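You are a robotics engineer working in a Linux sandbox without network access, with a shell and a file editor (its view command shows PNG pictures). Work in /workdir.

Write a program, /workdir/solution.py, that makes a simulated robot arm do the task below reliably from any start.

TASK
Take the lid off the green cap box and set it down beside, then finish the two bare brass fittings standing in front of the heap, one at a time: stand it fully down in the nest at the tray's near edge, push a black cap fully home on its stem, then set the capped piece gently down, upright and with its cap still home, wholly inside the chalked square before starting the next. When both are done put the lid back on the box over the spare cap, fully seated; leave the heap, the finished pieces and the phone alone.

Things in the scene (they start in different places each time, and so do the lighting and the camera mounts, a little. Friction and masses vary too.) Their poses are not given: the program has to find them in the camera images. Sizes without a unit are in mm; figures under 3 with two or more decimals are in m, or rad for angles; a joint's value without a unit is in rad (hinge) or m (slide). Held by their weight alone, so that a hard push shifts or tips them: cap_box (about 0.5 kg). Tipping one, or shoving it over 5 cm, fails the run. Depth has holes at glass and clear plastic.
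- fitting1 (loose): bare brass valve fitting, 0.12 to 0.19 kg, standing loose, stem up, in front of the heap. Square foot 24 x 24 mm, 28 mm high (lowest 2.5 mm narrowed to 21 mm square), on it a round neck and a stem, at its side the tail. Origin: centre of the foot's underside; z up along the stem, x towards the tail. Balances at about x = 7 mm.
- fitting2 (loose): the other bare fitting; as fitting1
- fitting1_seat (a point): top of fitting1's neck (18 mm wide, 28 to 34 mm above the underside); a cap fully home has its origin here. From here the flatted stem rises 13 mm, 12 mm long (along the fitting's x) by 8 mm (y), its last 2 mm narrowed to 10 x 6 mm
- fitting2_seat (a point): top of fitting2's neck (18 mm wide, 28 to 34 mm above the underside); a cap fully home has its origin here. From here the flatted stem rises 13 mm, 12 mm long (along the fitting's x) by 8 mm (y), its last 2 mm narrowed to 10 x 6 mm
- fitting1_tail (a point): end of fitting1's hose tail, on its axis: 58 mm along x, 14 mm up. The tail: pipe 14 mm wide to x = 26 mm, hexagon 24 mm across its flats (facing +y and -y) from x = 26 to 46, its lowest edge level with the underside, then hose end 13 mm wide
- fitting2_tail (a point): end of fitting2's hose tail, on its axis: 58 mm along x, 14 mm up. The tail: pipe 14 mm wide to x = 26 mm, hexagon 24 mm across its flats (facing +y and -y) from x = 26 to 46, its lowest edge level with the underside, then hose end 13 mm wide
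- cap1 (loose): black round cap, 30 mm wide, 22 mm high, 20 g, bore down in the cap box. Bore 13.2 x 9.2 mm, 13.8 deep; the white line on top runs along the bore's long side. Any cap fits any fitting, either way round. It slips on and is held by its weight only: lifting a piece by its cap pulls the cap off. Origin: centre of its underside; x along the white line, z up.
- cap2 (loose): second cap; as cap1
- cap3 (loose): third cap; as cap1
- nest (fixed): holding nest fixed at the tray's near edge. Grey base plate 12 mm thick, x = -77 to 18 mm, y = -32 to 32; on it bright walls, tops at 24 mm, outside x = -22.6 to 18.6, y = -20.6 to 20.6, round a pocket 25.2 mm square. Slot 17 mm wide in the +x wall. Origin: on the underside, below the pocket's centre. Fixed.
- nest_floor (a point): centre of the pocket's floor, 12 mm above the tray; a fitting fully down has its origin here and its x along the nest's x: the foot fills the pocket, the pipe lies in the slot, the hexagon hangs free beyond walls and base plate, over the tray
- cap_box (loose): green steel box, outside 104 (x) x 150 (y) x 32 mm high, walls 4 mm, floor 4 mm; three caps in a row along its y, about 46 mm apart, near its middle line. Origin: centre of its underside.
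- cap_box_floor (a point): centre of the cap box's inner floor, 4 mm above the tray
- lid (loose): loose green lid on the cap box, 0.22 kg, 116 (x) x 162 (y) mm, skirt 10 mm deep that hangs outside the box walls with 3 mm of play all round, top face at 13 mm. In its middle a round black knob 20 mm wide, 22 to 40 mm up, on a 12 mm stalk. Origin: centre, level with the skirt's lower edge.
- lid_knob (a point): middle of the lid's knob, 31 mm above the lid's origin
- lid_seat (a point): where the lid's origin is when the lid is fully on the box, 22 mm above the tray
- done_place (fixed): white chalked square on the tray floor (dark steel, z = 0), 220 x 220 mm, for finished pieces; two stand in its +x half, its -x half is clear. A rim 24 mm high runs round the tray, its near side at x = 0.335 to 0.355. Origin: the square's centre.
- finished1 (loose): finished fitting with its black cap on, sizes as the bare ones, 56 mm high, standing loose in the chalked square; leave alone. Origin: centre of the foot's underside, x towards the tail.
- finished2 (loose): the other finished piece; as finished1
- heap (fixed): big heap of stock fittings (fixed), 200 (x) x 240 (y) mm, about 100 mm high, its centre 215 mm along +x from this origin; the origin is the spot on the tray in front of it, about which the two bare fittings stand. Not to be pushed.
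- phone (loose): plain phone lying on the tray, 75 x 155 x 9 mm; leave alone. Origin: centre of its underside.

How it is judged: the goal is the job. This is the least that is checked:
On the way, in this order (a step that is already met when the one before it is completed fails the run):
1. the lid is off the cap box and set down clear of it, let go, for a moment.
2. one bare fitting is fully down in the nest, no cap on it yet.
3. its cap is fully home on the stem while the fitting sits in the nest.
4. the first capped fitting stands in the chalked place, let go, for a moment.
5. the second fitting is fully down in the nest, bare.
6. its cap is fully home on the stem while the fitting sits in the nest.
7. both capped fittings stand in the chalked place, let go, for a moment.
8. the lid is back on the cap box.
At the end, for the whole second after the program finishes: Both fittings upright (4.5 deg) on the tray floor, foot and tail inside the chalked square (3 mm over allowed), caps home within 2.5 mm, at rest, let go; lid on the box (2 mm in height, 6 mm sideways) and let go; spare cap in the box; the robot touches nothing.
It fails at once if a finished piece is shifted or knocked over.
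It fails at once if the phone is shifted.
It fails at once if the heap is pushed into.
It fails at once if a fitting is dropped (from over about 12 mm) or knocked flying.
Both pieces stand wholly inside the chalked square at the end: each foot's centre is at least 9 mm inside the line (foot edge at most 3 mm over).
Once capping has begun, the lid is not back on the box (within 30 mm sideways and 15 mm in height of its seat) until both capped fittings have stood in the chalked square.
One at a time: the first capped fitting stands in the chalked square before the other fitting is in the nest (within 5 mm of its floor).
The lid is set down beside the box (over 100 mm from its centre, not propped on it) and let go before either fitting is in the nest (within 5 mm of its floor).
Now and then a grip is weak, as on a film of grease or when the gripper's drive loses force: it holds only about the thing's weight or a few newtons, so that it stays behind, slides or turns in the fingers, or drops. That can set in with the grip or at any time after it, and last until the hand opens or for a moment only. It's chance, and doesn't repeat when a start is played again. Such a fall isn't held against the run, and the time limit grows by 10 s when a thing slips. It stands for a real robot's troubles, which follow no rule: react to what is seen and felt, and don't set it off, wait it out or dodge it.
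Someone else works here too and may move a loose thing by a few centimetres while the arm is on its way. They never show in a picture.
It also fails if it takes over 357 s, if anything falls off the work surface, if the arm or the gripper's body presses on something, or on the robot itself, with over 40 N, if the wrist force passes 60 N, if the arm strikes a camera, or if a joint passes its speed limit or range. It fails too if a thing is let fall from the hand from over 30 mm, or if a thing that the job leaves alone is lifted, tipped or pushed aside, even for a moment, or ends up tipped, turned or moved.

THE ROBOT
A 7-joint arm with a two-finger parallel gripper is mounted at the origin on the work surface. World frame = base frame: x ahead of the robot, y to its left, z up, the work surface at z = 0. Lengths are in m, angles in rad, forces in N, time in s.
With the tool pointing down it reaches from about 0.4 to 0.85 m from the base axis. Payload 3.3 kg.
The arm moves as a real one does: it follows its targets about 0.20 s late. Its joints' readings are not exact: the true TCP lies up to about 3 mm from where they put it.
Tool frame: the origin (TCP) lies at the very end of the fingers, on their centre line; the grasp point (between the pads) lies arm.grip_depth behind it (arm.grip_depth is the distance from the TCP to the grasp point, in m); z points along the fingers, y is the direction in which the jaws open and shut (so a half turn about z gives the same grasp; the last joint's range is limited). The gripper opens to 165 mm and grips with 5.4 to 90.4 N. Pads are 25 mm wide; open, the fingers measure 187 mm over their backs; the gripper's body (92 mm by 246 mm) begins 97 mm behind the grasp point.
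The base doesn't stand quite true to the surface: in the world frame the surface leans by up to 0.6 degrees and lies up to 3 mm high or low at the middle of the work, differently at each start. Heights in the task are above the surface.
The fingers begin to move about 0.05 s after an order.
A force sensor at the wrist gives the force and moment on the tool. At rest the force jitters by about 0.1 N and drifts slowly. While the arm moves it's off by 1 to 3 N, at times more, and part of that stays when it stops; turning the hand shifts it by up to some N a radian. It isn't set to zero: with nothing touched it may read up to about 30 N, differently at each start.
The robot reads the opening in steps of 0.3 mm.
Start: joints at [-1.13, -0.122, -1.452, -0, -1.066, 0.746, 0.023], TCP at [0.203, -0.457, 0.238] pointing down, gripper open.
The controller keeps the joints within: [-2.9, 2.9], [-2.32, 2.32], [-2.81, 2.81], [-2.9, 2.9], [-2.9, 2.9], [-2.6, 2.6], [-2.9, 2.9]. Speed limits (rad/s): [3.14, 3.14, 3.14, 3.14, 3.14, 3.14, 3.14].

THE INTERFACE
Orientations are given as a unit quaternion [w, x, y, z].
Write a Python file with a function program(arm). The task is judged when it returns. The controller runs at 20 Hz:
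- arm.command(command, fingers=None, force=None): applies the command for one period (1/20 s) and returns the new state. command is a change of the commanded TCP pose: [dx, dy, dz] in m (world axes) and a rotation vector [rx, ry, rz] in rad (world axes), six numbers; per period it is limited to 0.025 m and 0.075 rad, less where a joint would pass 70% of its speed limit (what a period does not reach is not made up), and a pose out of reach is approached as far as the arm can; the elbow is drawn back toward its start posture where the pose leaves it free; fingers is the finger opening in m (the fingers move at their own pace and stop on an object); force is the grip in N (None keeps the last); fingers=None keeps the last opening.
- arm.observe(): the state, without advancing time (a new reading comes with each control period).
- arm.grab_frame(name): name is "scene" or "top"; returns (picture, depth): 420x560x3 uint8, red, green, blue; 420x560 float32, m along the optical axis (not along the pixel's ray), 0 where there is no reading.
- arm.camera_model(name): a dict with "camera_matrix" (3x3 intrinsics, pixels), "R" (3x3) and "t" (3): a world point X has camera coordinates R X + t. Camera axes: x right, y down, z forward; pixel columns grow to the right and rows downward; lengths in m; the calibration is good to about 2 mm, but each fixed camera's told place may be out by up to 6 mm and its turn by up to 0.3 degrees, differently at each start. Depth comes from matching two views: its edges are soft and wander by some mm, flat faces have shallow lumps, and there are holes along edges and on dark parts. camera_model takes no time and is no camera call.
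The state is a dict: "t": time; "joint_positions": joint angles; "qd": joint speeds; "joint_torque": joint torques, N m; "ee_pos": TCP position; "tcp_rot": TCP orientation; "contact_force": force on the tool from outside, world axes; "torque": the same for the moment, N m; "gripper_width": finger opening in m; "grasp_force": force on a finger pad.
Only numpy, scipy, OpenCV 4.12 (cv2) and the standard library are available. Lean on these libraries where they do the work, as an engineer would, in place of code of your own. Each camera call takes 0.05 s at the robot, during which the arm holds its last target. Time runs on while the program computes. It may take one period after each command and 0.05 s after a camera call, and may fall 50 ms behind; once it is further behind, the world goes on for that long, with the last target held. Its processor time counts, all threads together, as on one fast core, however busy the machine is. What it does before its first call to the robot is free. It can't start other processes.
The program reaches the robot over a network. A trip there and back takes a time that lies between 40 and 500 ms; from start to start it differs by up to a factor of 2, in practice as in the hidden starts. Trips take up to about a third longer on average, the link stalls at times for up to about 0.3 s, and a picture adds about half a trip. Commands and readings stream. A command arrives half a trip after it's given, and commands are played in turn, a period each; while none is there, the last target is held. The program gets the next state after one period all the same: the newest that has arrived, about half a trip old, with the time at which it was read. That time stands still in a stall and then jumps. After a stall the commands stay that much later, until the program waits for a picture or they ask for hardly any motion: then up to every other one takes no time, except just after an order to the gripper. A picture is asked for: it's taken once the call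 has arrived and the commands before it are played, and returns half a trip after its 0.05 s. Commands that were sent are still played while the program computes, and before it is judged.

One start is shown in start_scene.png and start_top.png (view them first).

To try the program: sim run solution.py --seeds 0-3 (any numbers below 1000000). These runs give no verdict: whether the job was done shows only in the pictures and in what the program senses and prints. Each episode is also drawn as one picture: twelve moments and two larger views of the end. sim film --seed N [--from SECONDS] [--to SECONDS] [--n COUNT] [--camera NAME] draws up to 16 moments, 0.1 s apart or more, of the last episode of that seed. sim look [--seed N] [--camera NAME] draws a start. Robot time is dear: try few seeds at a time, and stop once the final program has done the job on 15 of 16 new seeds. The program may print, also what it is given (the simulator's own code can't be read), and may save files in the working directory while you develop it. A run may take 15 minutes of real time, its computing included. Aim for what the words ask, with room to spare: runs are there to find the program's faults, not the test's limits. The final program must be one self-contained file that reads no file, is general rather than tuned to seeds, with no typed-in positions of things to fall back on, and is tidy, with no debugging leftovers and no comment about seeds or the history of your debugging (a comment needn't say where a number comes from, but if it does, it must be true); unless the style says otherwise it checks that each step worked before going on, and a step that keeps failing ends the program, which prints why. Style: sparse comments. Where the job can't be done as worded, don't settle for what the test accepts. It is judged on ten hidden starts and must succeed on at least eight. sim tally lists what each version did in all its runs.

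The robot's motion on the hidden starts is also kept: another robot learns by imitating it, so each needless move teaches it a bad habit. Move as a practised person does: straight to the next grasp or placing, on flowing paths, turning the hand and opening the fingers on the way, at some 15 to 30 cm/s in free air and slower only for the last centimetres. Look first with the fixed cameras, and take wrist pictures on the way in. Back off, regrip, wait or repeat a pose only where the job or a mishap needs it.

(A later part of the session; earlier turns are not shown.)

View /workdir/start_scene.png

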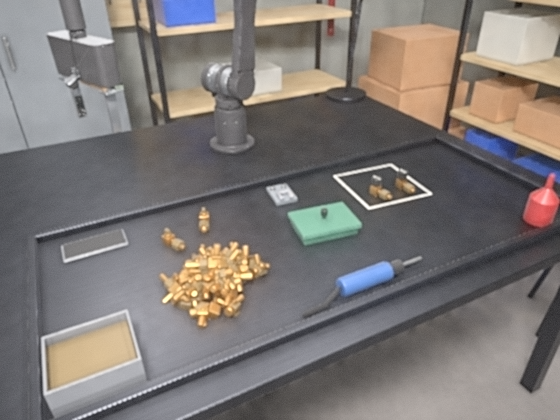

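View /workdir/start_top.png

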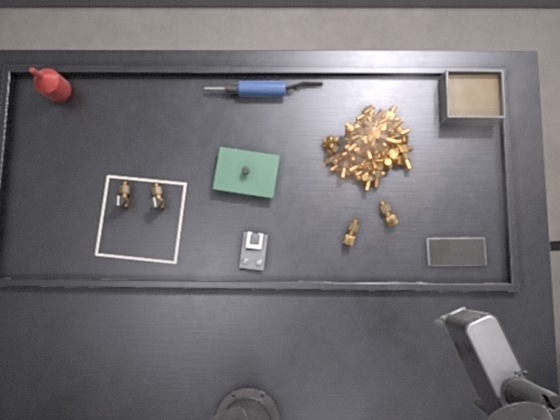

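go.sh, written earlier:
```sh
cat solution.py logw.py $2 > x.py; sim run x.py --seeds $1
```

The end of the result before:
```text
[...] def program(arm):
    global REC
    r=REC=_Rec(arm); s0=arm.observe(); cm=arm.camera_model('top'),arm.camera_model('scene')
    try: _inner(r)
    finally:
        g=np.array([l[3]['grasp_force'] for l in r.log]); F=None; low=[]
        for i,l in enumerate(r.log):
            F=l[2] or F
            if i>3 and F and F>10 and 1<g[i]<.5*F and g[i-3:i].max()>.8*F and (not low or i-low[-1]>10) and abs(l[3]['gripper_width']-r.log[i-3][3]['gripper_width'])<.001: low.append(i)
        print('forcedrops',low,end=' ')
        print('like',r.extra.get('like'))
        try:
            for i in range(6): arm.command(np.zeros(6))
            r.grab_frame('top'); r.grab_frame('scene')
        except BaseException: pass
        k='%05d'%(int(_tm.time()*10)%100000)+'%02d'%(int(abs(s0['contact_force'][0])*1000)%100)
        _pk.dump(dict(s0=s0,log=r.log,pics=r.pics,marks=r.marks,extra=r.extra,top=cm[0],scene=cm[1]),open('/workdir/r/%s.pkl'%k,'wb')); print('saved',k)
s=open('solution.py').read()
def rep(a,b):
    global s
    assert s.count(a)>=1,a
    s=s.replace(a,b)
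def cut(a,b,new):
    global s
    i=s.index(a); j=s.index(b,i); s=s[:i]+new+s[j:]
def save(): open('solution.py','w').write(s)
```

```bash
cd /workdir && sed -n 368,720p solution.py
```

```bash
cd /workdir && sed -n 720,1060p solution.py
```

```bash
cd /workdir && sh go.sh 8-13; sim tally
```

```text
    def lid(self):
        """The lid is the flat green face with a knob in it."""
        found = []
        for hole in blobs(ndimage.binary_fill_holes(self.green) & ~self.green, 12):
            u, v = np.round(hole.mean(0)).astype(int)
            near = np.s_[max(v - 22, 0):v + 23, max(u - 22, 0):u + 23]
            knob = self.cam.ground(hole.mean(0)[None], self.height[v, u])[0]
            P = self.cloud[near][self.green[near]] - level(knob, 0)
            P = P[abs(np.linalg.norm(P[:, :2], axis=1) - 0.036) < 0.014]
            if len(P) > 150 and len(hole) < 200:
                A = np.c_[P[:, :2], np.ones(len(P))]
                plane = np.linalg.lstsq(A, P[:, 2], rcond=None)[0]
                found.append(((P[:, 2] - A @ plane).std(), hole.mean(0), plane))
        if not found:
            return None
        roughness, pixel, plane = min(found, key=lambda f: f[0])
        if roughness > 4.5 * MM:
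            return None
        knob = self.cam.ground(pixel[None], plane[2] + 0.02)[0]
        uv = np.argwhere(self.green)[:, ::-1]
        P = self.cloud[self.green] - level(knob, 0)
        A = np.c_[P[:, :2], np.ones(len(P))]
        for _ in range(3):
            face = (np.linalg.norm(P[:, :2], axis=1) < 0.105) & (abs(P[:, 2] - A @ plane) < 0.007)
            plane = np.linalg.lstsq(A[face], P[face, 2], rcond=None)[0]
        pose = np.r_[knob, wrap(oblong(self.cam.ground(uv[face], plane[2]))[0][2] - np.pi / 2, np.pi)]
        z = plane[2] - LID_TOP
        if np.linalg.norm(plane[:2]) < 0.06:
            for model, rest in ((LID, 0.0), (CLOSED_BOX, LID_SEAT)):
                if abs(z - rest) < 5.5 * MM:
                    return Thing(model, fit(self.cam, self.picture, model, pose, rest)[0], rest, self)
        return Thing(LID, pose, z, self, askew=True, slope=plane[:2])

    def box(self, lid):
        """The open box: the green that is not the lid."""
        mask = self.green.copy()
        off = abs(local(lid.pose, self.cam.ground(np.argwhere(mask)[:, ::-1], lid.z + LID_TOP)))
        mask[mask] = (off > (0.064, 0.087)).any(1)
        for blob in blobs(mask, 700):
            pose, length, width = oblong(self.cam.ground(blob, 0.03))
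            if abs(length - 0.153) < 0.016 and abs(width - 0.108) < 0.016:
                pose[2] = wrap(pose[2] - np.pi / 2, np.pi)
                return Thing(BOX, fit(self.cam, self.picture, BOX, pose)[0], 0.0, self)
        return None

    def cap(self, xy, z):
        """The cap near a point: upright if its white line shows, else askew."""
        u, v = np.round(self.cam.project(level(xy, z + CAP_HEIGHT))).astype(int)
        near = np.s_[v - 8:v + 9, u - 8:u + 9]
        ridge = cv2.morphologyEx(self.grey[near], cv2.MORPH_TOPHAT, np.ones((5, 5), np.uint8))
        ridge = ridge * ~(self.green[near] | self.brass[near])
        for blob in blobs(ridge > max(30, 0.5 * ridge[3:-3, 3:-3].max()), 8):
            pose, length, width = oblong(self.cam.ground(blob + (u - 8, v - 8), z + CAP_HEIGHT))
            if 0.018 < length < 0.033 and width < 0.009 and apart(pose, xy) < 0.009:
                return Thing(CAP, fit(self.cam, self.picture, CAP, pose, z, blur=0.8, luma=1)[0], z, self)
        return Thing(CAP, np.r_[xy, 0], z, self, askew=True)

    def caps(self, box):
        """The caps in the box: the round holes in its green."""
        inside = (abs(local(box.pose, self.cam.ground(np.argwhere(~self.green)[:, ::-1], 0.02))) < (0.047, 0.07)).all(1)
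        mask = ~self.green
        mask[mask] = inside
        depth = cv2.distanceTransform(mask.astype(np.uint8), cv2.DIST_L2, 5)
        depth = cv2.GaussianBlur(depth, (0, 0), 1)
        found = []
        while depth.max() > 2.8 and len(found) < 3:
            v, u = np.unravel_index(depth.argmax(), depth.shape)
            found.append(self.cap(self.cam.ground(np.array([[u, v]]), BOX_FLOOR + 0.014)[0], BOX_FLOOR))
            cv2.circle(depth, (int(u), int(v)), 9, 0, -1)
        return found

    def outline(self, thing):
        sketch = Sketch(self.cam, self.picture, thing.model, thing.pose, thing.z, 1.0, 0)
        mask = np.zeros_like(self.green)
        mask[sketch.window] = sketch.cover(thing.pose)[:, 0].reshape(sketch.h, sketch.w) < 0.5
        return mask

    def fittings(self, mask):
        """The fittings among the brass in a mask that stand on the tray, bare."""
        found = []
        for blob in blobs(self.brass & mask, 70):
            pose, length, width = oblong(self.cam.ground(blob, 0.018))
            if 0.05 < length < 0.095 and width < 0.045:
                pose = max(both_ends(pose, 0.023), key=lambda p: self.peak(p, 0.008, 0.035))
                pose, misfit = fit(self.cam, self.picture, FITTING, pose)
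                if misfit < 0.3:
                    found.append(Thing(FITTING, pose, 0.0, self))
        return found

    def piece(self, blob, nest, floor):
        """A fitting in whatever state a mishap has left it: the guess that best explains colour and height."""
        r, _, b = np.moveaxis(self.picture.astype(np.float32), -1, 0)
        yellow = (r - b) / (r + 20)
        yellow = np.clip(yellow / np.percentile(yellow[blob[:, 1], blob[:, 0]], 75), 0, 1)
        u, v = blob.mean(0).astype(int)
        near = np.s_[max(v - 28, 0):v + 29, max(u - 28, 0):u + 29]

        def mismatch(thing):
            sketch = Sketch(self.cam, self.picture, thing.model, thing.pose, thing.z, 1.5, 0)
            C = sketch.cover(thing.pose)[:, :sketch.count].reshape(sketch.h, sketch.w, -1)
            colour, rise = np.zeros(yellow.shape), np.zeros(yellow.shape)
            colour[sketch.window] = C[..., 1:] @ [name != "cap" for name in sketch.names]
            rise[sketch.window] = C[..., 1:] @ sketch.heights - (1 - C[..., 0]) * floor[sketch.window]
            errors = (colour - yellow)[near] / 0.3, (cv2.GaussianBlur(rise, (0, 0), 1.5) + floor - self.height)[near] / 0.008
            return sum(np.minimum(e ** 2, 9).sum() for e in errors)

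        pose, length, _ = oblong(self.cam.ground(blob, 0.018))
        beside_nest = (abs(local(nest, pose) - (-0.025, 0)) < (0.085, 0.05)).all()
        guesses = [Thing(model, nest, NEST_FLOOR, self) for model in (FITTING, PIECE) if beside_nest]
        for start in both_ends(pose, 0.046 - length / 3):
            for model, z in [(m, 0.0) for m in [FITTING, PIECE] + LYING] + [(FITTING, 0.02), (PIECE, 0.02)] * int(beside_nest):
                fitted = fit(self.cam, self.picture, model, start, z, rounds=6)[0]
                if apart(fitted, nest) > 4 * MM or abs(wrap(fitted[2] - nest[2])) > 0.12:
                    guesses.append(Thing(model, fitted, z, self, askew=z > 0))
        return min(guesses, key=mismatch)


def both_ends(pose, distance):
    return [np.r_[at(pose, -distance * s), wrap(pose[2] + (s < 0) * np.pi)] for s in (1, -1)]


def likeness(cam, thing, picture, hidden):
    """How well a thing's patch of the scene picture matches that of when it was measured."""
    sketch = Sketch(cam, picture, thing.model, thing.pose, thing.z, 1.5, 0)
    mask = (sketch.cover(thing.pose)[:, 0] < 0.95) & ~hidden[sketch.window].ravel()
    if mask.sum() < 30:
        return 1.0
    hues = []
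    for image in (thing.view.scene, picture):
        ycc = cv2.cvtColor(image[sketch.window].astype(np.float32), cv2.COLOR_RGB2YCrCb)
        ycc = cv2.GaussianBlur(ycc, (0, 0), 1).reshape(-1, 3)[mask]
        hue = (ycc[:, 1:] - 0.5) / (ycc[:, :1] + 20)
        hues.append((hue - hue.mean(0)).ravel())
    return np.corrcoef(hues)[0, 1]


# ---------------------------------------------------------------- camera to robot

@dataclass
class Hold:
    """A thing's origin and the hand's pose at the moment of the grip."""
    origin: np.ndarray
    tcp: np.ndarray
    hand_yaw: float
    width: float
    refuge: np.ndarray  # where to put it down if the step fails
    weak: bool = False


class Calibration:
    """Kalman filter on a smooth offset field from the top camera's frame to the robot's."""

    def __init__(self, top, side, gap, rim, nest):
        self.nest = nest
        # Along x the rim is the reference; in y and z the truth is first taken to lie between the two cameras.
        twist, floor = 0.6 * rim[0], top.floor + side.floor
        height = SAG + 0.2 * floor[2] + 0.4 * floor[:2] @ (nest - top.middle)[:2]
        self.mean = np.r_[RIM_X - rim[1] - twist * nest[1], 0, -twist, 0,
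                          0.45 * gap[1], twist, 0, NEST_BIAS,
                          height, 0.4 * floor[:2], 0]
        self.cov = np.diag(np.r_[0.6, 3, 2.5, 0.4, 4, 2.5, 2.5, 0.7, 2, 4, 4, 0.5] * MM) ** 2

    def basis(self, p):
        at_nest = np.exp(-(apart(p, self.nest) / 0.06) ** 2)
        return np.kron(np.eye(3), np.r_[1, p[:2] - self.nest[:2], at_nest])

    def to_robot(self, p):
        return p + self.basis(p) @ self.mean

    def linear(self, p, hold, hand_yaw):
        """The TCP that puts the held thing's origin at p is a + H @ mean. The jaws centre what they grip."""
        if hold is None:
            return p, self.basis(p)
        M = rot3(hand_yaw) @ np.diag([1, 0, 1]) @ rot3(-hold.hand_yaw)
        return p - M @ (hold.origin - hold.tcp), self.basis(p) - M @ self.basis(hold.origin)

    def aim(self, p, hold, hand_yaw):
        a, H = self.linear(p, hold, hand_yaw)
        return a + H @ self.mean

    def learn(self, p, hold, hand_yaw, tcp, axes, noise=0.6 * MM):
        a, H = self.linear(p, hold, hand_yaw)
        r, H = (tcp - a - H @ self.mean)[axes], H[axes]
        S = np.linalg.inv(H @ self.cov @ H.T + noise ** 2 * np.eye(len(axes)))
        if r @ S @ r < 16:
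            gain = self.cov @ H.T @ S
            self.mean = self.mean + gain @ r
            self.cov = self.cov - gain @ H @ self.cov


# ---------------------------------------------------------------- motion

def rounded(points, radius):
    """Dense points along a polyline whose corners are rounded off."""
    path = [points[0]]
    u = np.linspace(0, 1, 24)[:, None]
    for i in range(1, len(points) - 1):
        a, b, c = points[i - 1:i + 2]
        la, lc = np.linalg.norm(a - b), np.linalg.norm(c - b)
        ra = min(radius * (1 if abs(a - b)[2] > 0.9 * la else 3), la * (0.9 if i == 1 else 0.5))
        rc = min(radius * (1 if abs(c - b)[2] > 0.9 * lc else 3), lc * (0.9 if i == len(points) - 2 else 0.5))
        path += list(b + (1 - u) ** 2 * (a - b) * ra / la + u ** 2 * (c - b) * rc / lc)
    path = np.array(path + [points[-1]])
    s = np.r_[0, np.cumsum(np.linalg.norm(np.diff(path, axis=0), axis=1))]
    even = np.linspace(0, s[-1], max(int(s[-1] / MM), 8))
    return even, np.stack([np.interp(even, s, c) for c in path.T], 1)


@dataclass(frozen=True)
class Mating:
    """A close fit is entered leaning, a little to one side, and slid over until its low corner catches."""
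    depth: float  # from the rim to the seat
    lean: float  # about each axis, the leading corner down
    aside: float  # along each axis
    reach: float  # from the TCP to the held thing's underside
    firm: bool  # whether the other part stands still when pushed

    def approach(self, sides):
        """Start relative to the seat, and lean, for sliding toward the corner between two sides (unit rows)."""
        corner = level(sides.sum(0), 0)
        return (self.depth + 3.5 * MM) * UP - self.aside * corner, self.lean * np.cross(UP, corner)


FOOT_IN_NEST = Mating(12 * MM, 0.08, 1.0 * MM, FOOT_GRIP[2], True)
CAP_ON_STEM = Mating(13 * MM, -0.08, 0.8 * MM, CAP_GRIP[2], False)
LID_ON_BOX = Mating(10 * MM, 0.0, 0.0, KNOB_GRIP[2], False)


class Hand:
    """The arm. Its target is an upright pose p, yaw, leant by a rotation vector about a pivot below the TCP."""

    SPEED, ACCEL, TURN, CREEP = 0.28, 0.6, 1.3, 6.5 * MM

    def __init__(self, arm):
        self.arm = arm
        self.state = arm.observe()
        self.lean, self.pivot = np.zeros(3), 0.0
        self.p = self.tcp
        self.yaw = np.arctan2(self.axes[1, 0], self.axes[0, 0]) % (2 * np.pi)
        self.velocity = np.zeros(3)
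        self.forces = deque([self.state["contact_force"]], 8)
        self.tare()
        self.hold = None

    @property
    def axes(self):
        return Rotation.from_quat(np.roll(self.state["tcp_rot"], -1)).as_matrix()

    @property
    def tcp(self):
        return self.state["ee_pos"] + self.pivot * (self.axes[:, 2] + UP)

    @property
    def width(self):
        return self.state["gripper_width"]

    def force(self, samples):
        return np.mean(list(self.forces)[-samples:], 0) - self.zero

    def tare(self):
        self.zero = np.median(self.forces, 0)

    def step(self, move=(0, 0, 0), turn=0.0, lean=(0, 0, 0), fingers=None, grip=None):
        old, new = Rotation.from_rotvec(self.lean), Rotation.from_rotvec(self.lean + lean)
        swing = self.pivot * (new.apply(UP) - old.apply(UP))
        rotation = (new * Rotation.from_rotvec(turn * UP) * old.inv()).as_rotvec()
        self.state = self.arm.command(np.r_[move + swing, rotation], fingers=fingers, force=grip)
        self.p, self.yaw, self.lean = self.p + move, self.yaw + turn, self.lean + lean
        self.velocity = np.asarray(move) / DT
        self.forces.append(self.state["contact_force"])

    def wait(self, seconds, **order):
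        for _ in range(round(seconds / DT)):
            self.step(**order)

    def nudge(self, by, seconds):
        n = round(seconds / DT)
        for share in np.diff(1 - np.cos(np.linspace(0, np.pi, n + 1))) / 2:
            self.step(by * share)

    def sync(self):
        """At rest and touching nothing, the reading shows where the target is."""
        self.state = self.arm.observe()
        for _ in range(20):
            if abs(self.state["qd"]).max() < 0.012:
                break
            self.step()
        self.p = self.tcp

    def check_hold(self):
        if self.hold and self.state["grasp_force"] < GRIP / 2:
            self.hold.weak = True
        if self.hold and abs(self.width - self.hold.width) > 2.5 * MM:
            v = self.velocity
            for share in np.linspace(1, 0, int(np.linalg.norm(v) / (2 * self.ACCEL * DT)) + 2)[1:]:
                self.step(v * share * DT)
            raise Mishap("it slipped from the fingers")

    def move(self, points, yaw=None, fingers=None, lean=(0, 0, 0), radius=0.02, turn_by=0.9, slow_start=0.0, slow_end=0.0,
             end_speed=0.0, fingers_after=0.0, guard=16.0):
        """Follows a rounded path, turning on its level part, slowly over its first and last stretch."""
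        corners = [self.p]
        for p in points:
            if np.linalg.norm(p - corners[-1]) > 0.5 * MM:
                corners.append(np.asarray(p, float))
        if len(corners) == 1:
            return
        if np.linalg.norm(corners[-1][:2]) > REACH:
            raise GiveUp("a thing lies out of reach")
        s, path = rounded(corners, radius)
        ds = s[1]
        across = np.r_[0, np.cumsum(np.linalg.norm(np.diff(path[:, :2], axis=0), axis=1))]
        u = np.minimum((across / across[-1] if across[-1] > 0.01 else s / s[-1]) / turn_by, 1)
        turn = np.r_[0.0 if yaw is None else yaw - self.yaw, lean - self.lean]
        u = (u + u * u * (3 - 2 * u)) / 2
        angles = np.r_[self.yaw, self.lean] + u[:, None] * turn
        bend = np.linalg.norm(np.gradient(np.gradient(path, ds, axis=0), ds, axis=0), axis=1)
        v = np.minimum(self.SPEED, np.sqrt(self.ACCEL / (bend + 1e-6)))
        v = np.minimum(v, self.TURN / (np.linalg.norm(turn) * np.gradient(u, ds) + 1e-6))
        v[s < slow_start] = np.minimum(v[s < slow_start], 0.03)
        if slow_end:
            v = np.minimum(v, 0.02 + 0.05 * ((s[-1] - s) / slow_end) ** 1.5)
        v[0], v[-1] = 0.0, end_speed
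        for i in range(1, len(s)):
            v[i] = min(v[i], np.sqrt(v[i - 1] ** 2 + 2 * self.ACCEL * ds))
        for i in range(len(s) - 2, -1, -1):
            v[i] = min(v[i], np.sqrt(v[i + 1] ** 2 + 2 * self.ACCEL * ds))
        t = np.r_[0, np.cumsum(2 * ds / (v[1:] + v[:-1]))]
        ticks = np.linspace(0, t[-1], int(np.ceil(t[-1] / DT)) + 1)
        poses = np.stack([np.interp(np.r_[ticks, t[-1]], t, c) for c in (*path.T, *angles.T)], 1)
        poses = ndimage.uniform_filter1d(poses, 3, 0, mode="nearest")
        if end_speed:
            poses = np.vstack([poses[:-2], poses[-1]])
        for i, pose in enumerate(poses):
            away = np.linalg.norm(self.p - path[0]) >= fingers_after
            self.step(pose[:3] - self.p, pose[3] - self.yaw, pose[4:] - self.lean, fingers if away else None)
            self.check_hold()
            # The first readings still belong to the contact that the move leaves.
            if i > 18 and np.linalg.norm(self.force(3)) > guard:
                self.step(np.clip(self.tcp - self.p, -0.02, 0.02))
                raise Mishap("the hand met something on its way")

    def close(self, grip):
        self.wait(0.15)
        start = self.width
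        for _ in range(50):
            before, t = self.width, self.state["t"]
            self.step(fingers=0.0, grip=grip)
            if self.width < start - 3 * MM and self.state["t"] > t + DT / 2 and before - self.width < 0.4 * MM:
                break
        return self.width

    def open(self, width):
```

```text
    def open(self, width):
        self.hold = None
        self.nudge(np.clip(self.tcp - self.p, -5 * MM, 5 * MM) + 1 * MM * UP, 0.2)
        self.wait(0.1)
        self.wait(0.25, fingers=width)

    def creep(self, load, sideways=(0, 0), lean=(0, 0, 0), speed=CREEP):
        """One period of moving down, or of pressing with about the load once something bears."""
        fz = self.force(2)[2]
        if fz < 2.5:
            down = speed
        elif self.tcp[2] - self.p[2] > 0.25 * MM * load:
            down = -12 * MM
        else:
            down = np.clip((load - fz) * 0.35 * MM, -speed, speed)
        self.step(np.r_[sideways, -down] * DT, lean=lean)
        self.check_hold()

    def follow_zero(self):
        if np.linalg.norm(self.force(1)) < 2:
            self.zero = self.zero + 0.2 * self.force(1)

    def touch_down(self, expected, beyond, speed=CREEP):
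        """Creeps down until something bears; returns the TCP there, or None if nothing does."""
        self.tare()
        while self.tcp[2] > expected - beyond and self.p[2] > expected - beyond - 0.012:
            if self.tcp[2] > expected + 2 * MM:
                self.follow_zero()
            if self.force(2)[2] > 2.2:
                return self.tcp
            self.creep(5.0, speed=speed)
        return None

    def yielding(self):
        """Sideways speed that gives way to a sideways force."""
        f = self.force(3)[:2]
        size = np.linalg.norm(f) + 1e-9
        return f / size * np.clip((size - 1.0) * 0.8 * MM, 0, 5 * MM)

    def enter(self, seat, mating, sides):
        """Presses down; on an edge, pushes toward two sides and eases off. Returns whether it is in, and the walls met."""
        corner, ticks, walls = sides.sum(0), 0, np.zeros(2, bool)
        # Under load the arm gives more along y than along x.
        toward = self.p[:2] + corner * 7 * MM + (0, np.sign(corner[1]) * 3 * MM * (not mating.firm))
        while (z := self.tcp[2] - seat[2]) > mating.depth - 4.5 * MM:
            if ticks > 50:
                return False, walls & mating.firm
            if ticks or self.force(2)[2] > 2.5:
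                if z > mating.depth + 5 * MM:
                    raise Mishap("it hangs too low in the fingers")
                ticks += 1
                if ticks == 28:
                    toward = self.tcp[:2] + corner * 1.5 * MM if mating.firm else seat[:2]
                walls |= sides @ self.force(4)[:2] < -3.5 - 0.15 * self.force(4)[2]
                lead = np.interp(self.force(3)[2], (5, 13), (2.8, 1.0)) * MM
                limit = np.array([16, 16, 10]) * MM * DT
                self.step(np.clip(level(toward, self.tcp[2] - lead) - self.p, -limit, limit))
                self.check_hold()
            else:
                if z > mating.depth + 0.5 * MM:
                    self.follow_zero()
                self.creep(7.0)
        if ticks:
            self.step(level((self.tcp[:2] - 0.5 * MM * corner if mating.firm else seat[:2]) - self.p[:2], 0))
        return True, walls

    def press_home(self, seat):
        """Straightens up and presses on; returns the TCP once the thing has run in freely and stopped at its seat."""
        drag, heights, free, upright = [], deque(maxlen=30), self.tcp, -self.lean / 10
        for i in range(200):
            z, fz = self.tcp[2] - seat[2], self.force(2)[2]
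            heights.append(z)
            if fz < 2.0:
                free = self.tcp
            if z > 3 * MM or i < 10:
                drag.append(fz)
            elif fz > 4.0 or (fz > 2.2 and z < -1.5 * MM):
                if min(drag[-10:]) > 2.0:
                    raise Unsure("it went in stiffly or slid in the fingers")
                return level(free, self.tcp[2])
            if z < -3.5 * MM:
                raise Unsure("it slid in the fingers")
            if len(heights) == heights.maxlen and np.ptp(heights) < 0.4 * MM:
                break
            self.creep(12.0, self.yielding() * (i >= 10), upright * (i < 10))
        raise Unsure("it stopped short")

    def start_over(self, seat, mating, sides):
        offset, lean = mating.approach(sides)
        self.move([seat + offset + 0.011 * UP], lean=lean)
        self.move([seat + offset], lean=lean, slow_end=0.015, end_speed=self.CREEP)

    def insert(self, seat, mating, sides):
        """From the start that mating.approach gives, works the held thing home; returns the TCP there."""
        guesses = [seat + level(3.5 * MM * (sides.T @ d), 0) for d in ((-1, -1), (1, 1), (1, -1), (-1, 1))]
        for retries_left in range(0 if mating is LID_ON_BOX else 5, -1, -1):
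            self.tare()
            inside, walls = self.enter(seat, mating, sides)
            if inside:
                return self.press_home(seat)
            if not retries_left or self.hold.weak or not (walls.any() or guesses):
                break
            seat = level(self.tcp[:2] + sides.T @ np.where(walls, -1.5, 2.5) * MM, seat[2]) if walls.any() else guesses.pop(0)
            self.nudge(self.tcp - self.p + 5 * MM * UP, 0.3)
            self.start_over(seat, mating, sides)
        raise Mishap("the opening was not found")


# ---------------------------------------------------------------- the job

class Job:
    def __init__(self, arm):
        self.arm, self.hand = arm, Hand(arm)
        top, scene = arm.grab_frame("top"), arm.grab_frame("scene")
        self.top = Camera(arm.camera_model("top"), top[1])
        self.side = Camera(arm.camera_model("scene"), scene[1])
        view = View(self.top, top, scene)
        self.nest, self.square, self.lid = view.nest(), view.square(), view.lid()
        if self.lid is None:
            raise GiveUp("the lid is not to be seen")
        bare = [f for f in view.fittings(view.brass) if abs(local(self.square, f.pose)).max() > 0.125]
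        self.waiting = sorted(sorted(bare, key=lambda f: f.pose[0])[:2], key=lambda f: apart(f.pose, self.nest))
        if len(self.waiting) < 2:
            raise GiveUp("the two bare fittings are not to be seen")

        seen = fit(self.side, view.scene, CLOSED_BOX, self.lid.pose, LID_SEAT, blur=2, rounds=10)[0]
        gap = np.clip((seen - self.lid.pose)[:2], -0.015, 0.015)
        self.side.shift(level(gap, 0))
        self.cal = Calibration(self.top, self.side, gap, view.rim(), self.nest)

        movable = grown(np.any([view.outline(t) for t in [self.lid] + self.waiting], 0), 5)
        self.fixed_brass = grown(view.brass & ~movable, 1)
        self.fixed_height = view.height * ~movable
        self.terrain = view.plan(self.fixed_height, 0.03)
        self.lid_spot = self.free_spot(view)

        self.piece, self.finished = self.waiting.pop(0), []
        self.box, self.caps, self.caps_taken, self.strays = None, [], [], []
        self.lid_aside, self.lid_put, self.nest_checked, self.closed = False, None, True, False

    def free_spot(self, view):
        """The nearest clear patch for the lid behind the nest and the square."""
        taken = cv2.blur(view.plan(view.height, 0.015), (5, 5)) > 7 * MM
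        taken |= abs(local(self.square, GRID)).max(-1) < 0.11
        taken |= GRID[..., 0] < self.nest[0] + 0.09
        x, y = stencil(self.lid.pose[2], 0.14)
        cost = np.linalg.norm(GRID - self.lid.pose[:2], axis=-1)
        for margin in (28, 18, 10):
            free = correlate(taken, (abs(x) < 58 + margin) & (abs(y) < 81 + margin)) < 0.5
            free &= np.linalg.norm(GRID, axis=-1) < 0.81
            if free.any():
                return np.r_[GRID[free][cost[free].argmin()], self.lid.pose[2]]
        raise GiveUp("there is no room for the lid")

    # ---- looking

    def look(self):
        return View(self.top, self.arm.grab_frame("top"), self.arm.grab_frame("scene"))

    def confirm(self, things, picture=None):
        """Checks in the scene picture, past the fingers, that things are still where they were measured."""
        picture = self.arm.grab_frame("scene")[0] if picture is None else picture
        state = self.arm.observe()
        tcp = 2 * state["ee_pos"] - self.cal.to_robot(state["ee_pos"])
        hidden = np.zeros(picture.shape[:2], np.uint8)
        for y in np.array([-1, 1]) * (state["gripper_width"] / 2 + 6 * MM):
            corners = np.mgrid[-0.02:0.02:2j, y - 0.013:y + 0.013:2j, -0.005:0.11:2j].reshape(3, -1).T
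            uv = self.side.project(corners @ rot3(self.hand.yaw).T + tcp)
            cv2.fillConvexPoly(hidden, cv2.convexHull(np.round(uv).astype(np.int32)), 1)
        for cap in self.caps_taken:
            cv2.circle(hidden, self.side.project(cap.origin + 0.011 * UP).round().astype(int).tolist(), 13, 1, -1)
        if min(likeness(self.side, thing, picture, hidden > 0) for thing in things) < 0.87:
            raise Mishap("it has been moved")

    def take_stock(self, view):
        """Measures the lid, the box and its caps, as far as the arm does not hide them."""
        lid = view.lid()
        if lid and view.peak(lid.pose, 0.095, 0.02) < 0.11:
            self.lid = lid
            if self.lid_put and lid.z == 0:
                self.cal.learn(lid.origin, *self.lid_put, [0, 1])
        self.lid_put = None
        box = view.box(self.lid)
        if box and view.peak(box.pose, 0.085, 0.03) < 0.11:
            self.box, self.caps, self.caps_taken = box, view.caps(box), []

    def survey(self):
        """Draws back out of the cameras' way and finds everything anew."""
        hand = self.hand
        bearing = 0.87 * (1 if hand.p[1] > 0.05 else -1)
        self.hover(level(0.47 * rot2(bearing)[:, 0], 0), 0.15, np.pi, 0.055)
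        hand.wait(0.2)
        view = self.look()
        hand.sync()
        if view.lid() is None:
            raise GiveUp("the lid is lost")
        self.lid_put = None
        self.take_stock(view)
        if self.piece:
            self.find_piece(view)
            if self.piece.model is PIECE and self.piece.z == 0 and self.in_square(self.piece):
                self.finish(self.piece)
        self.find_strays(view)
        if self.box is None and self.lid.z == LID_SEAT:
            self.lid_spot = self.free_spot(view)
        if self.piece:
            self.lid_aside = self.lid.z == 0 and apart(self.lid.pose, self.lid_spot) < 0.06
        else:
            off = abs(local(self.box.pose, self.lid.pose)).max()
            self.closed = self.lid.z == LID_SEAT and off < 4.5 * MM
            self.lid_aside = self.lid.z == 0

    def find_piece(self, view):
        mask = ~self.fixed_brass & (view.height < 0.095) & (view.cloud[..., 0] > 0.34)
        for done in self.finished:
            mask &= ~grown(view.outline(done), 3)
        for i, other in enumerate(self.waiting):
            outline = view.outline(other)
            if view.brass[outline].mean() < 0.8:
                other = min(view.fittings(mask) or [other], key=lambda f: apart(f.pose, other.pose))
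                self.waiting[i], outline = other, view.outline(other)
            mask &= ~grown(outline, 3)
        found = blobs(view.brass & mask, 50)
        if not found:
            raise GiveUp("the fitting is lost")
        before, self.piece = self.piece, view.piece(max(found, key=len), self.nest, self.fixed_height)
        self.nest_checked &= before.z == NEST_FLOOR and before.model is self.piece.model
        if any(self.piece.model is model for model in LYING):
            raise GiveUp("the fitting has fallen on its side")

    def find_strays(self, view):
        """Caps outside the box: low bumps that were not there at first."""
        self.strays = []
        capped = len(self.finished) + bool(self.piece and self.piece.model is PIECE)
        if not self.box or len(self.caps) + capped >= 3:
            return
        known = [self.lid, self.box] + self.waiting + self.finished + [self.piece] * bool(self.piece)
        rise = cv2.blur(view.height - self.fixed_height, (3, 3))
        mask = (rise > 0.012) & ~grown(np.any([view.outline(t) for t in known], 0), 2)
        mask &= (view.height < 0.05) & (view.height > 0.01) & (view.cloud[..., 0] > 0.3) & ~self.fixed_brass
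        mask &= np.linalg.norm(view.cloud[..., :2], axis=-1) < REACH
        for blob in sorted(blobs(mask, 40), key=len)[::-1][:3 - capped - len(self.caps)]:
            xy = self.top.ground(blob, CAP_HEIGHT).mean(0)
            on_plate = (abs(local(self.nest, xy) - (-0.029, 0)) < (0.047, 0.032)).all()
            self.strays.append(view.cap(xy, NEST_FLOOR * on_plate))

    # ---- handling

    def ceiling(self, a, b, radius):
        """Height that clears the fixed things along a straight way."""
        way = np.asarray(b[:2]) - a[:2]
        along = np.clip((GRID - a[:2]) @ way / (way @ way + 1e-9), 0, 1)
        return self.terrain[np.linalg.norm(GRID - a[:2] - along[..., None] * way, axis=-1) < radius].max(initial=0) + 0.012

    def grip_point(self, thing, grip):
        return self.cal.to_robot(thing.origin + rot3(thing.pose[2]) @ grip)

    def hover(self, point, height, yaw, opening):
        hand = self.hand
        over = max(TRAVEL, height, self.ceiling(hand.p, point, 0.05))
        rise = [level(hand.p, over)] if hand.p[2] < over - 0.01 else []
        hand.move(rise + [level(point, over), level(point, height)], yaw, opening, fingers_after=0.03 * bool(rise))

    def grasp(self, thing, widths, grip, refuge):
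        hand = self.hand
        if not widths[0] * MM < hand.close(grip) < widths[1] * MM:
            raise Mishap("the grasp missed")
        hand.hold = Hold(thing.origin, hand.tcp, hand.yaw, hand.width, refuge)

    def carry(self, origin, yaw, height, radius, offset, lean=(0, 0, 0)):
        """Takes the held thing, its underside at height, to just short of a place; returns the TCP for that place."""
        hand = self.hand
        seat = self.cal.aim(origin, hand.hold, yaw)
        height = max(height, self.ceiling(hand.p, seat, radius), hand.hold.origin[2] + 0.02)
        over = seat[2] - origin[2] + height
        hand.move([level(hand.p, over), level(seat + offset, over), seat + offset], yaw, lean=lean,
                  radius=0.01, slow_end=0.015, end_speed=hand.CREEP)
        return seat

    def fit_in(self, origin, heading, yaw, height, radius, mating):
        hand = self.hand
        sides = rot2(heading).T * [[1], [np.sign(origin[1] - hand.p[1]) or 1]]
        hand.pivot = mating.reach
        home = hand.insert(self.carry(origin, yaw, height, radius, *mating.approach(sides)), mating, sides)
        if mating.firm and not hand.hold.weak:
            self.cal.learn(origin, hand.hold, yaw, home, [0, 1])
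        self.cal.learn(origin, hand.hold, yaw, home, [2])

    def set_down(self, origin, seat):
        """Lowers the held thing until it stands; returns whether it touched at the expected height."""
        hand = self.hand
        tcp = hand.touch_down(seat[2], 4.5 * MM)
        if tcp is None or tcp[2] > seat[2] + 3.5 * MM:
            self.settle(seat[2])
            return False
        if not hand.hold.weak:
            self.cal.learn(origin, hand.hold, hand.yaw, tcp, [2])
        return True

    def settle(self, height):
        """With a light grip, lets a thing that hangs aslant lie down flat."""
        hand = self.hand
        hand.hold = None
        hand.step(grip=6.0)
        for _ in range(80):
            if hand.tcp[2] < height + 2 * MM or hand.force(3)[2] > 12:
                break
            hand.creep(14.0)

    def put_back(self):
        """Puts down whatever is still in the fingers: where it is if it has hardly moved, else at its refuge."""
        hand, hold = self.hand, self.hand.hold
        hand.hold = None
        hand.wait(0.3)
        if hand.width < 4 * MM:
            return
        near = apart(hand.p, hold.tcp) < 0.012
        seat = level(hand.p, hold.tcp[2]) if near else self.cal.aim(hold.refuge, hold, hold.hand_yaw)
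        above = seat + UP * (0.04 if abs(hand.width - hold.width) > 2.5 * MM else 0.016)
        if not near:
            over = max(hand.p[2] + 0.025, above[2])
            hand.move([level(hand.p, over), level(seat, over), above], hold.hand_yaw, radius=0.01, guard=30)
        elif hand.p[2] > above[2]:
            hand.move([above], guard=30)
        hand.wait(0.5)
        if hand.width > 4 * MM:
            hand.touch_down(seat[2], 4 * MM, speed=10 * MM)
            self.settle(seat[2])

    # ---- the steps

    def take_lid(self, heading, *also):
        """Grips the knob so that the hand can turn the lid to a heading; returns the hand's yaw for that."""
        hand, lid = self.hand, self.lid
        turn = wrap(heading - lid.pose[2], np.pi)
        yaw = np.pi - turn / 2
        if lid.askew and np.linalg.norm(lid.slope) > 0.08:
            yaw += wrap(np.arctan2(lid.slope[1], lid.slope[0]) - yaw, np.pi)
        point = self.grip_point(lid, KNOB_GRIP + 2 * MM * UP * lid.askew)
        self.hover(point, point[2] + 0.04, yaw, 0.055)
        self.confirm([lid, *also])
```

```text
seed 8: ran (92.23 s, 0.86 s of it while the program computed)
  peaks (forces smoothed over 0.04 s; joint_speed as a share of its limit): {'wrist_N': 21.75, 'joint_speed': 0.57}
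  printed:
     13.9 #227 learn [0, 1] [-0.4  2.8] 
     20.8 #362 insert 301 12 find 1.7 took 3.0 err [-1.2  0.3 -0.3]
     31.5 #565 insert 490 13 find 1.9 took 3.7 err [ 0.7  0.6 -0.2]
     51.9 #952 insert 867 12 find 2.3 took 4.2 err [ 2.   0.8 -0.3]
     57.8 #1059 MISHAP it slipped from the fingers
    put cap: it slipped from the fingers
     57.8 #1059 put_back
     62.1 #1122 survey lid ('', array([ 701.1, -214.2,   -2.1]), 0, '') piece ('', array([459.1,  41. ,  13.3]), 12, '') caps [False, False] strays []
     72.3 #1318 insert 1246 13 find 1.9 took 3.6 err [ 1.  -0.7 -0. ]
     88.3 #1628 insert 1576 10 find 1.7 took 2.6 err [ 0.2 -0.3 -0.1]
    Done.
    forcedrops [172, 578, 709, 1458, 1639] like [0.99, 0.98, 0.97, 0.97, 0.99, 0.96, 0.98, 0.95, 0.97, 0.98, 0.97]
    saved 8754960
seed 9: ran (79.15 s, 0.73 s of it while the program computed)
  peaks (forces smoothed over 0.04 s; joint_speed as a share of its limit): {'wrist_N': 14.2, 'joint_speed': 0.45}
  printed:
     13.3 #227 learn [0, 1] [-1.8 -1.7] 
     20.6 #371 insert 300 12 find 1.8 took 3.6 err [ 1.2 -1.4 -0.4]
     30.4 #560 insert 497 13 find 1.8 took 3.1 err [-1.  -0.6  0.1]
     49.4 #922 insert 855 12 find 1.7 took 3.4 err [-0.  -0.4 -0.3]
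     59.3 #1114 insert 1049 13 find 1.8 took 3.3 err [-0.9 -0.5  0. ]
     75.4 #1429 insert 1378 10 find 1.6 took 2.6 err [ 1.3  1.2 -0.1]
    Done.
    forcedrops [] like [0.98, 1.0, 0.99, 0.99, 1.0, 0.97, 0.99, 0.98, 0.99]
    saved 8666752
seed 10: stopped at 8.27 s: the force at the wrist passed 60 N (8.27 s, 0.32 s of it while the program computed)
  peaks (forces smoothed over 0.04 s; joint_speed as a share of its limit): {'wrist_N': 60.19, 'joint_speed': 0.18}
  printed:
      8.1 #136 MISHAP the hand met something on its way
    lay lid aside: the hand met something on its way
      8.1 #136 put_back
    forcedrops [99] like [0.98]
    saved 8444443
seed 11: ran (82.6 s, 0.57 s of it while the program computed)
  peaks (forces smoothed over 0.04 s; joint_speed as a share of its limit): {'wrist_N': 22.08, 'joint_speed': 0.44}
  printed:
     13.6 #224 learn [0, 1] [-0.3  6. ] 
     22.0 #391 insert 302 12 find 2.5 took 4.5 err [-0.4  1.3 -0.6]
     32.4 #589 insert 517 13 find 1.8 took 3.6 err [-0.5  1.3 -0.9]
     52.7 #972 insert 890 12 find 2.1 took 4.2 err [ 1.  -0.4 -0.3]
     62.9 #1163 insert 1099 13 find 1.8 took 3.2 err [-1.3  0.4 -0.2]
     78.6 #1469 insert 1416 10 find 1.7 took 2.7 err [ 0.4 -0.3 -0.3]
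    Done.
    forcedrops [] like [0.99, 1.0, 0.98, 0.99, 0.99, 0.99, 0.99, 1.0, 0.99]
    saved 8675926
seed 12: ran (82.97 s, 0.57 s of it while the program computed)
  peaks (forces smoothed over 0.04 s; joint_speed as a share of its limit): {'wrist_N': 25.38, 'joint_speed': 0.42}
  printed:
     13.6 #221 learn [0, 1] [-0.3 -1. ] 
     20.7 #361 insert 301 12 find 1.8 took 3.0 err [-0.9 -0.2 -0.3]
     31.5 #568 insert 488 13 find 1.9 took 4.0 err [ 0.4  0.1 -0.1]
     52.1 #955 insert 885 12 find 1.9 took 3.5 err [-1.6  0.4 -0.2]
     62.5 #1152 insert 1076 13 find 1.9 took 3.8 err [0.6 0.1 0. ]
     79.0 #1472 insert 1415 10 find 1.9 took 2.9 err [ 0.5 -0.  -0.1]
    Done.
    forcedrops [728] like [1.0, 1.0, 1.0, 1.0, 1.0, 1.0, 0.99, 1.0, 0.99]
    saved 8755447
seed 13: ran (56.58 s, 0.78 s of it while the program computed)
  peaks (forces smoothed over 0.04 s; joint_speed as a share of its limit): {'wrist_N': 17.54, 'joint_speed': 0.48}
  printed:
      7.7 #123 MISHAP it slipped from the fingers
    lay lid aside: it slipped from the fingers
      7.7 #123 put_back
     12.1 #185 survey lid ('', array([641.4,  36.2,  -8.7]), 22, '') piece ('', array([ 521.6, -263.2,   31.6]), 0, '') caps [] strays []
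     24.8 #399 learn [0, 1] [-1.8  1.3] 
     33.4 #570 insert 481 12 find 2.7 took 4.5 err [ 0.5 -2.   0.1]
     43.5 #759 insert 693 13 find 1.9 took 3.3 err [-1.  -0.1  0.2]
     50.0 #889 MISHAP it has shifted in the fingers
    deliver: it has shifted in the fingers
    Stopped: the fitting is lost
    forcedrops [100, 819] like [0.99, 0.99, 1.0, 1.0, 1.0]
    saved 8941741
seed 8 drawn, picture: /workdir/pics/film_59_8.png
seed 9 drawn, picture: /workdir/pics/film_59_9.png
seed 10 drawn, picture: /workdir/pics/film_59_10.png
seed 11 drawn, picture: /workdir/pics/film_59_11.png
seed 12 drawn, picture: /workdir/pics/film_59_12.png
seed 13 drawn, picture: /workdir/pics/film_59_13.png
6 run
versions 1-8: 20 runs
version 9, x.py: 2 runs, on seeds 3-4; peak wrist force 18 N, highest fall 0 mm, largest shift of a thing to be left alone 0 mm
version 10, x.py: 4 runs, on seeds 0-3; peak wrist force 60 N, highest fall 8 mm, largest shift of a thing to be left alone 0 mm
version 11, x.py: 1 runs, on seeds 3; peak wrist force 14 N, highest fall 0 mm, largest shift of a thing to be left alone 0 mm
version 12, x.py: 1 runs, on seeds 3; peak wrist force 25 N, highest fall 0 mm, largest shift of a thing to be left alone 0 mm
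version 13, x.py: 1 runs, on seeds 3; peak wrist force 23 N, highest fall 0 mm, largest shift of a thing to be left alone 0 mm
version 14, x.py: 1 runs, on seeds 3; peak wrist force 28 N, highest fall 0 mm, largest shift of a thing to be left alone 0 mm
version 15, x.py: 1 runs, on seeds 3; peak wrist force 25 N, highest fall 16 mm, largest shift of a thing to be left alone 0 mm
version 16, x.py: 2 runs, on seeds 3-4; peak wrist force 25 N, highest fall 0 mm, largest shift of a thing to be left alone 0 mm
version 17, x.py: 8 runs, on seeds 0-7; peak wrist force 25 N, highest fall 15 mm, largest shift of a thing to be left alone 0 mm
version 18, x.py: 8 runs, on seeds 0-7; peak wrist force 14 N, highest fall 0 mm, largest shift of a thing to be left alone 0 mm
version 19, x2.py: 4 runs, on seeds 1,5-7; peak wrist force 24 N, highest fall 0 mm, largest shift of a thing to be left alone 0 mm
version 20, x.py: 6 runs, on seeds 8-13; peak wrist force 60 N, highest fall 0 mm, largest shift of a thing to be left alone 0 mm
The program as it stands hasn't run.
```

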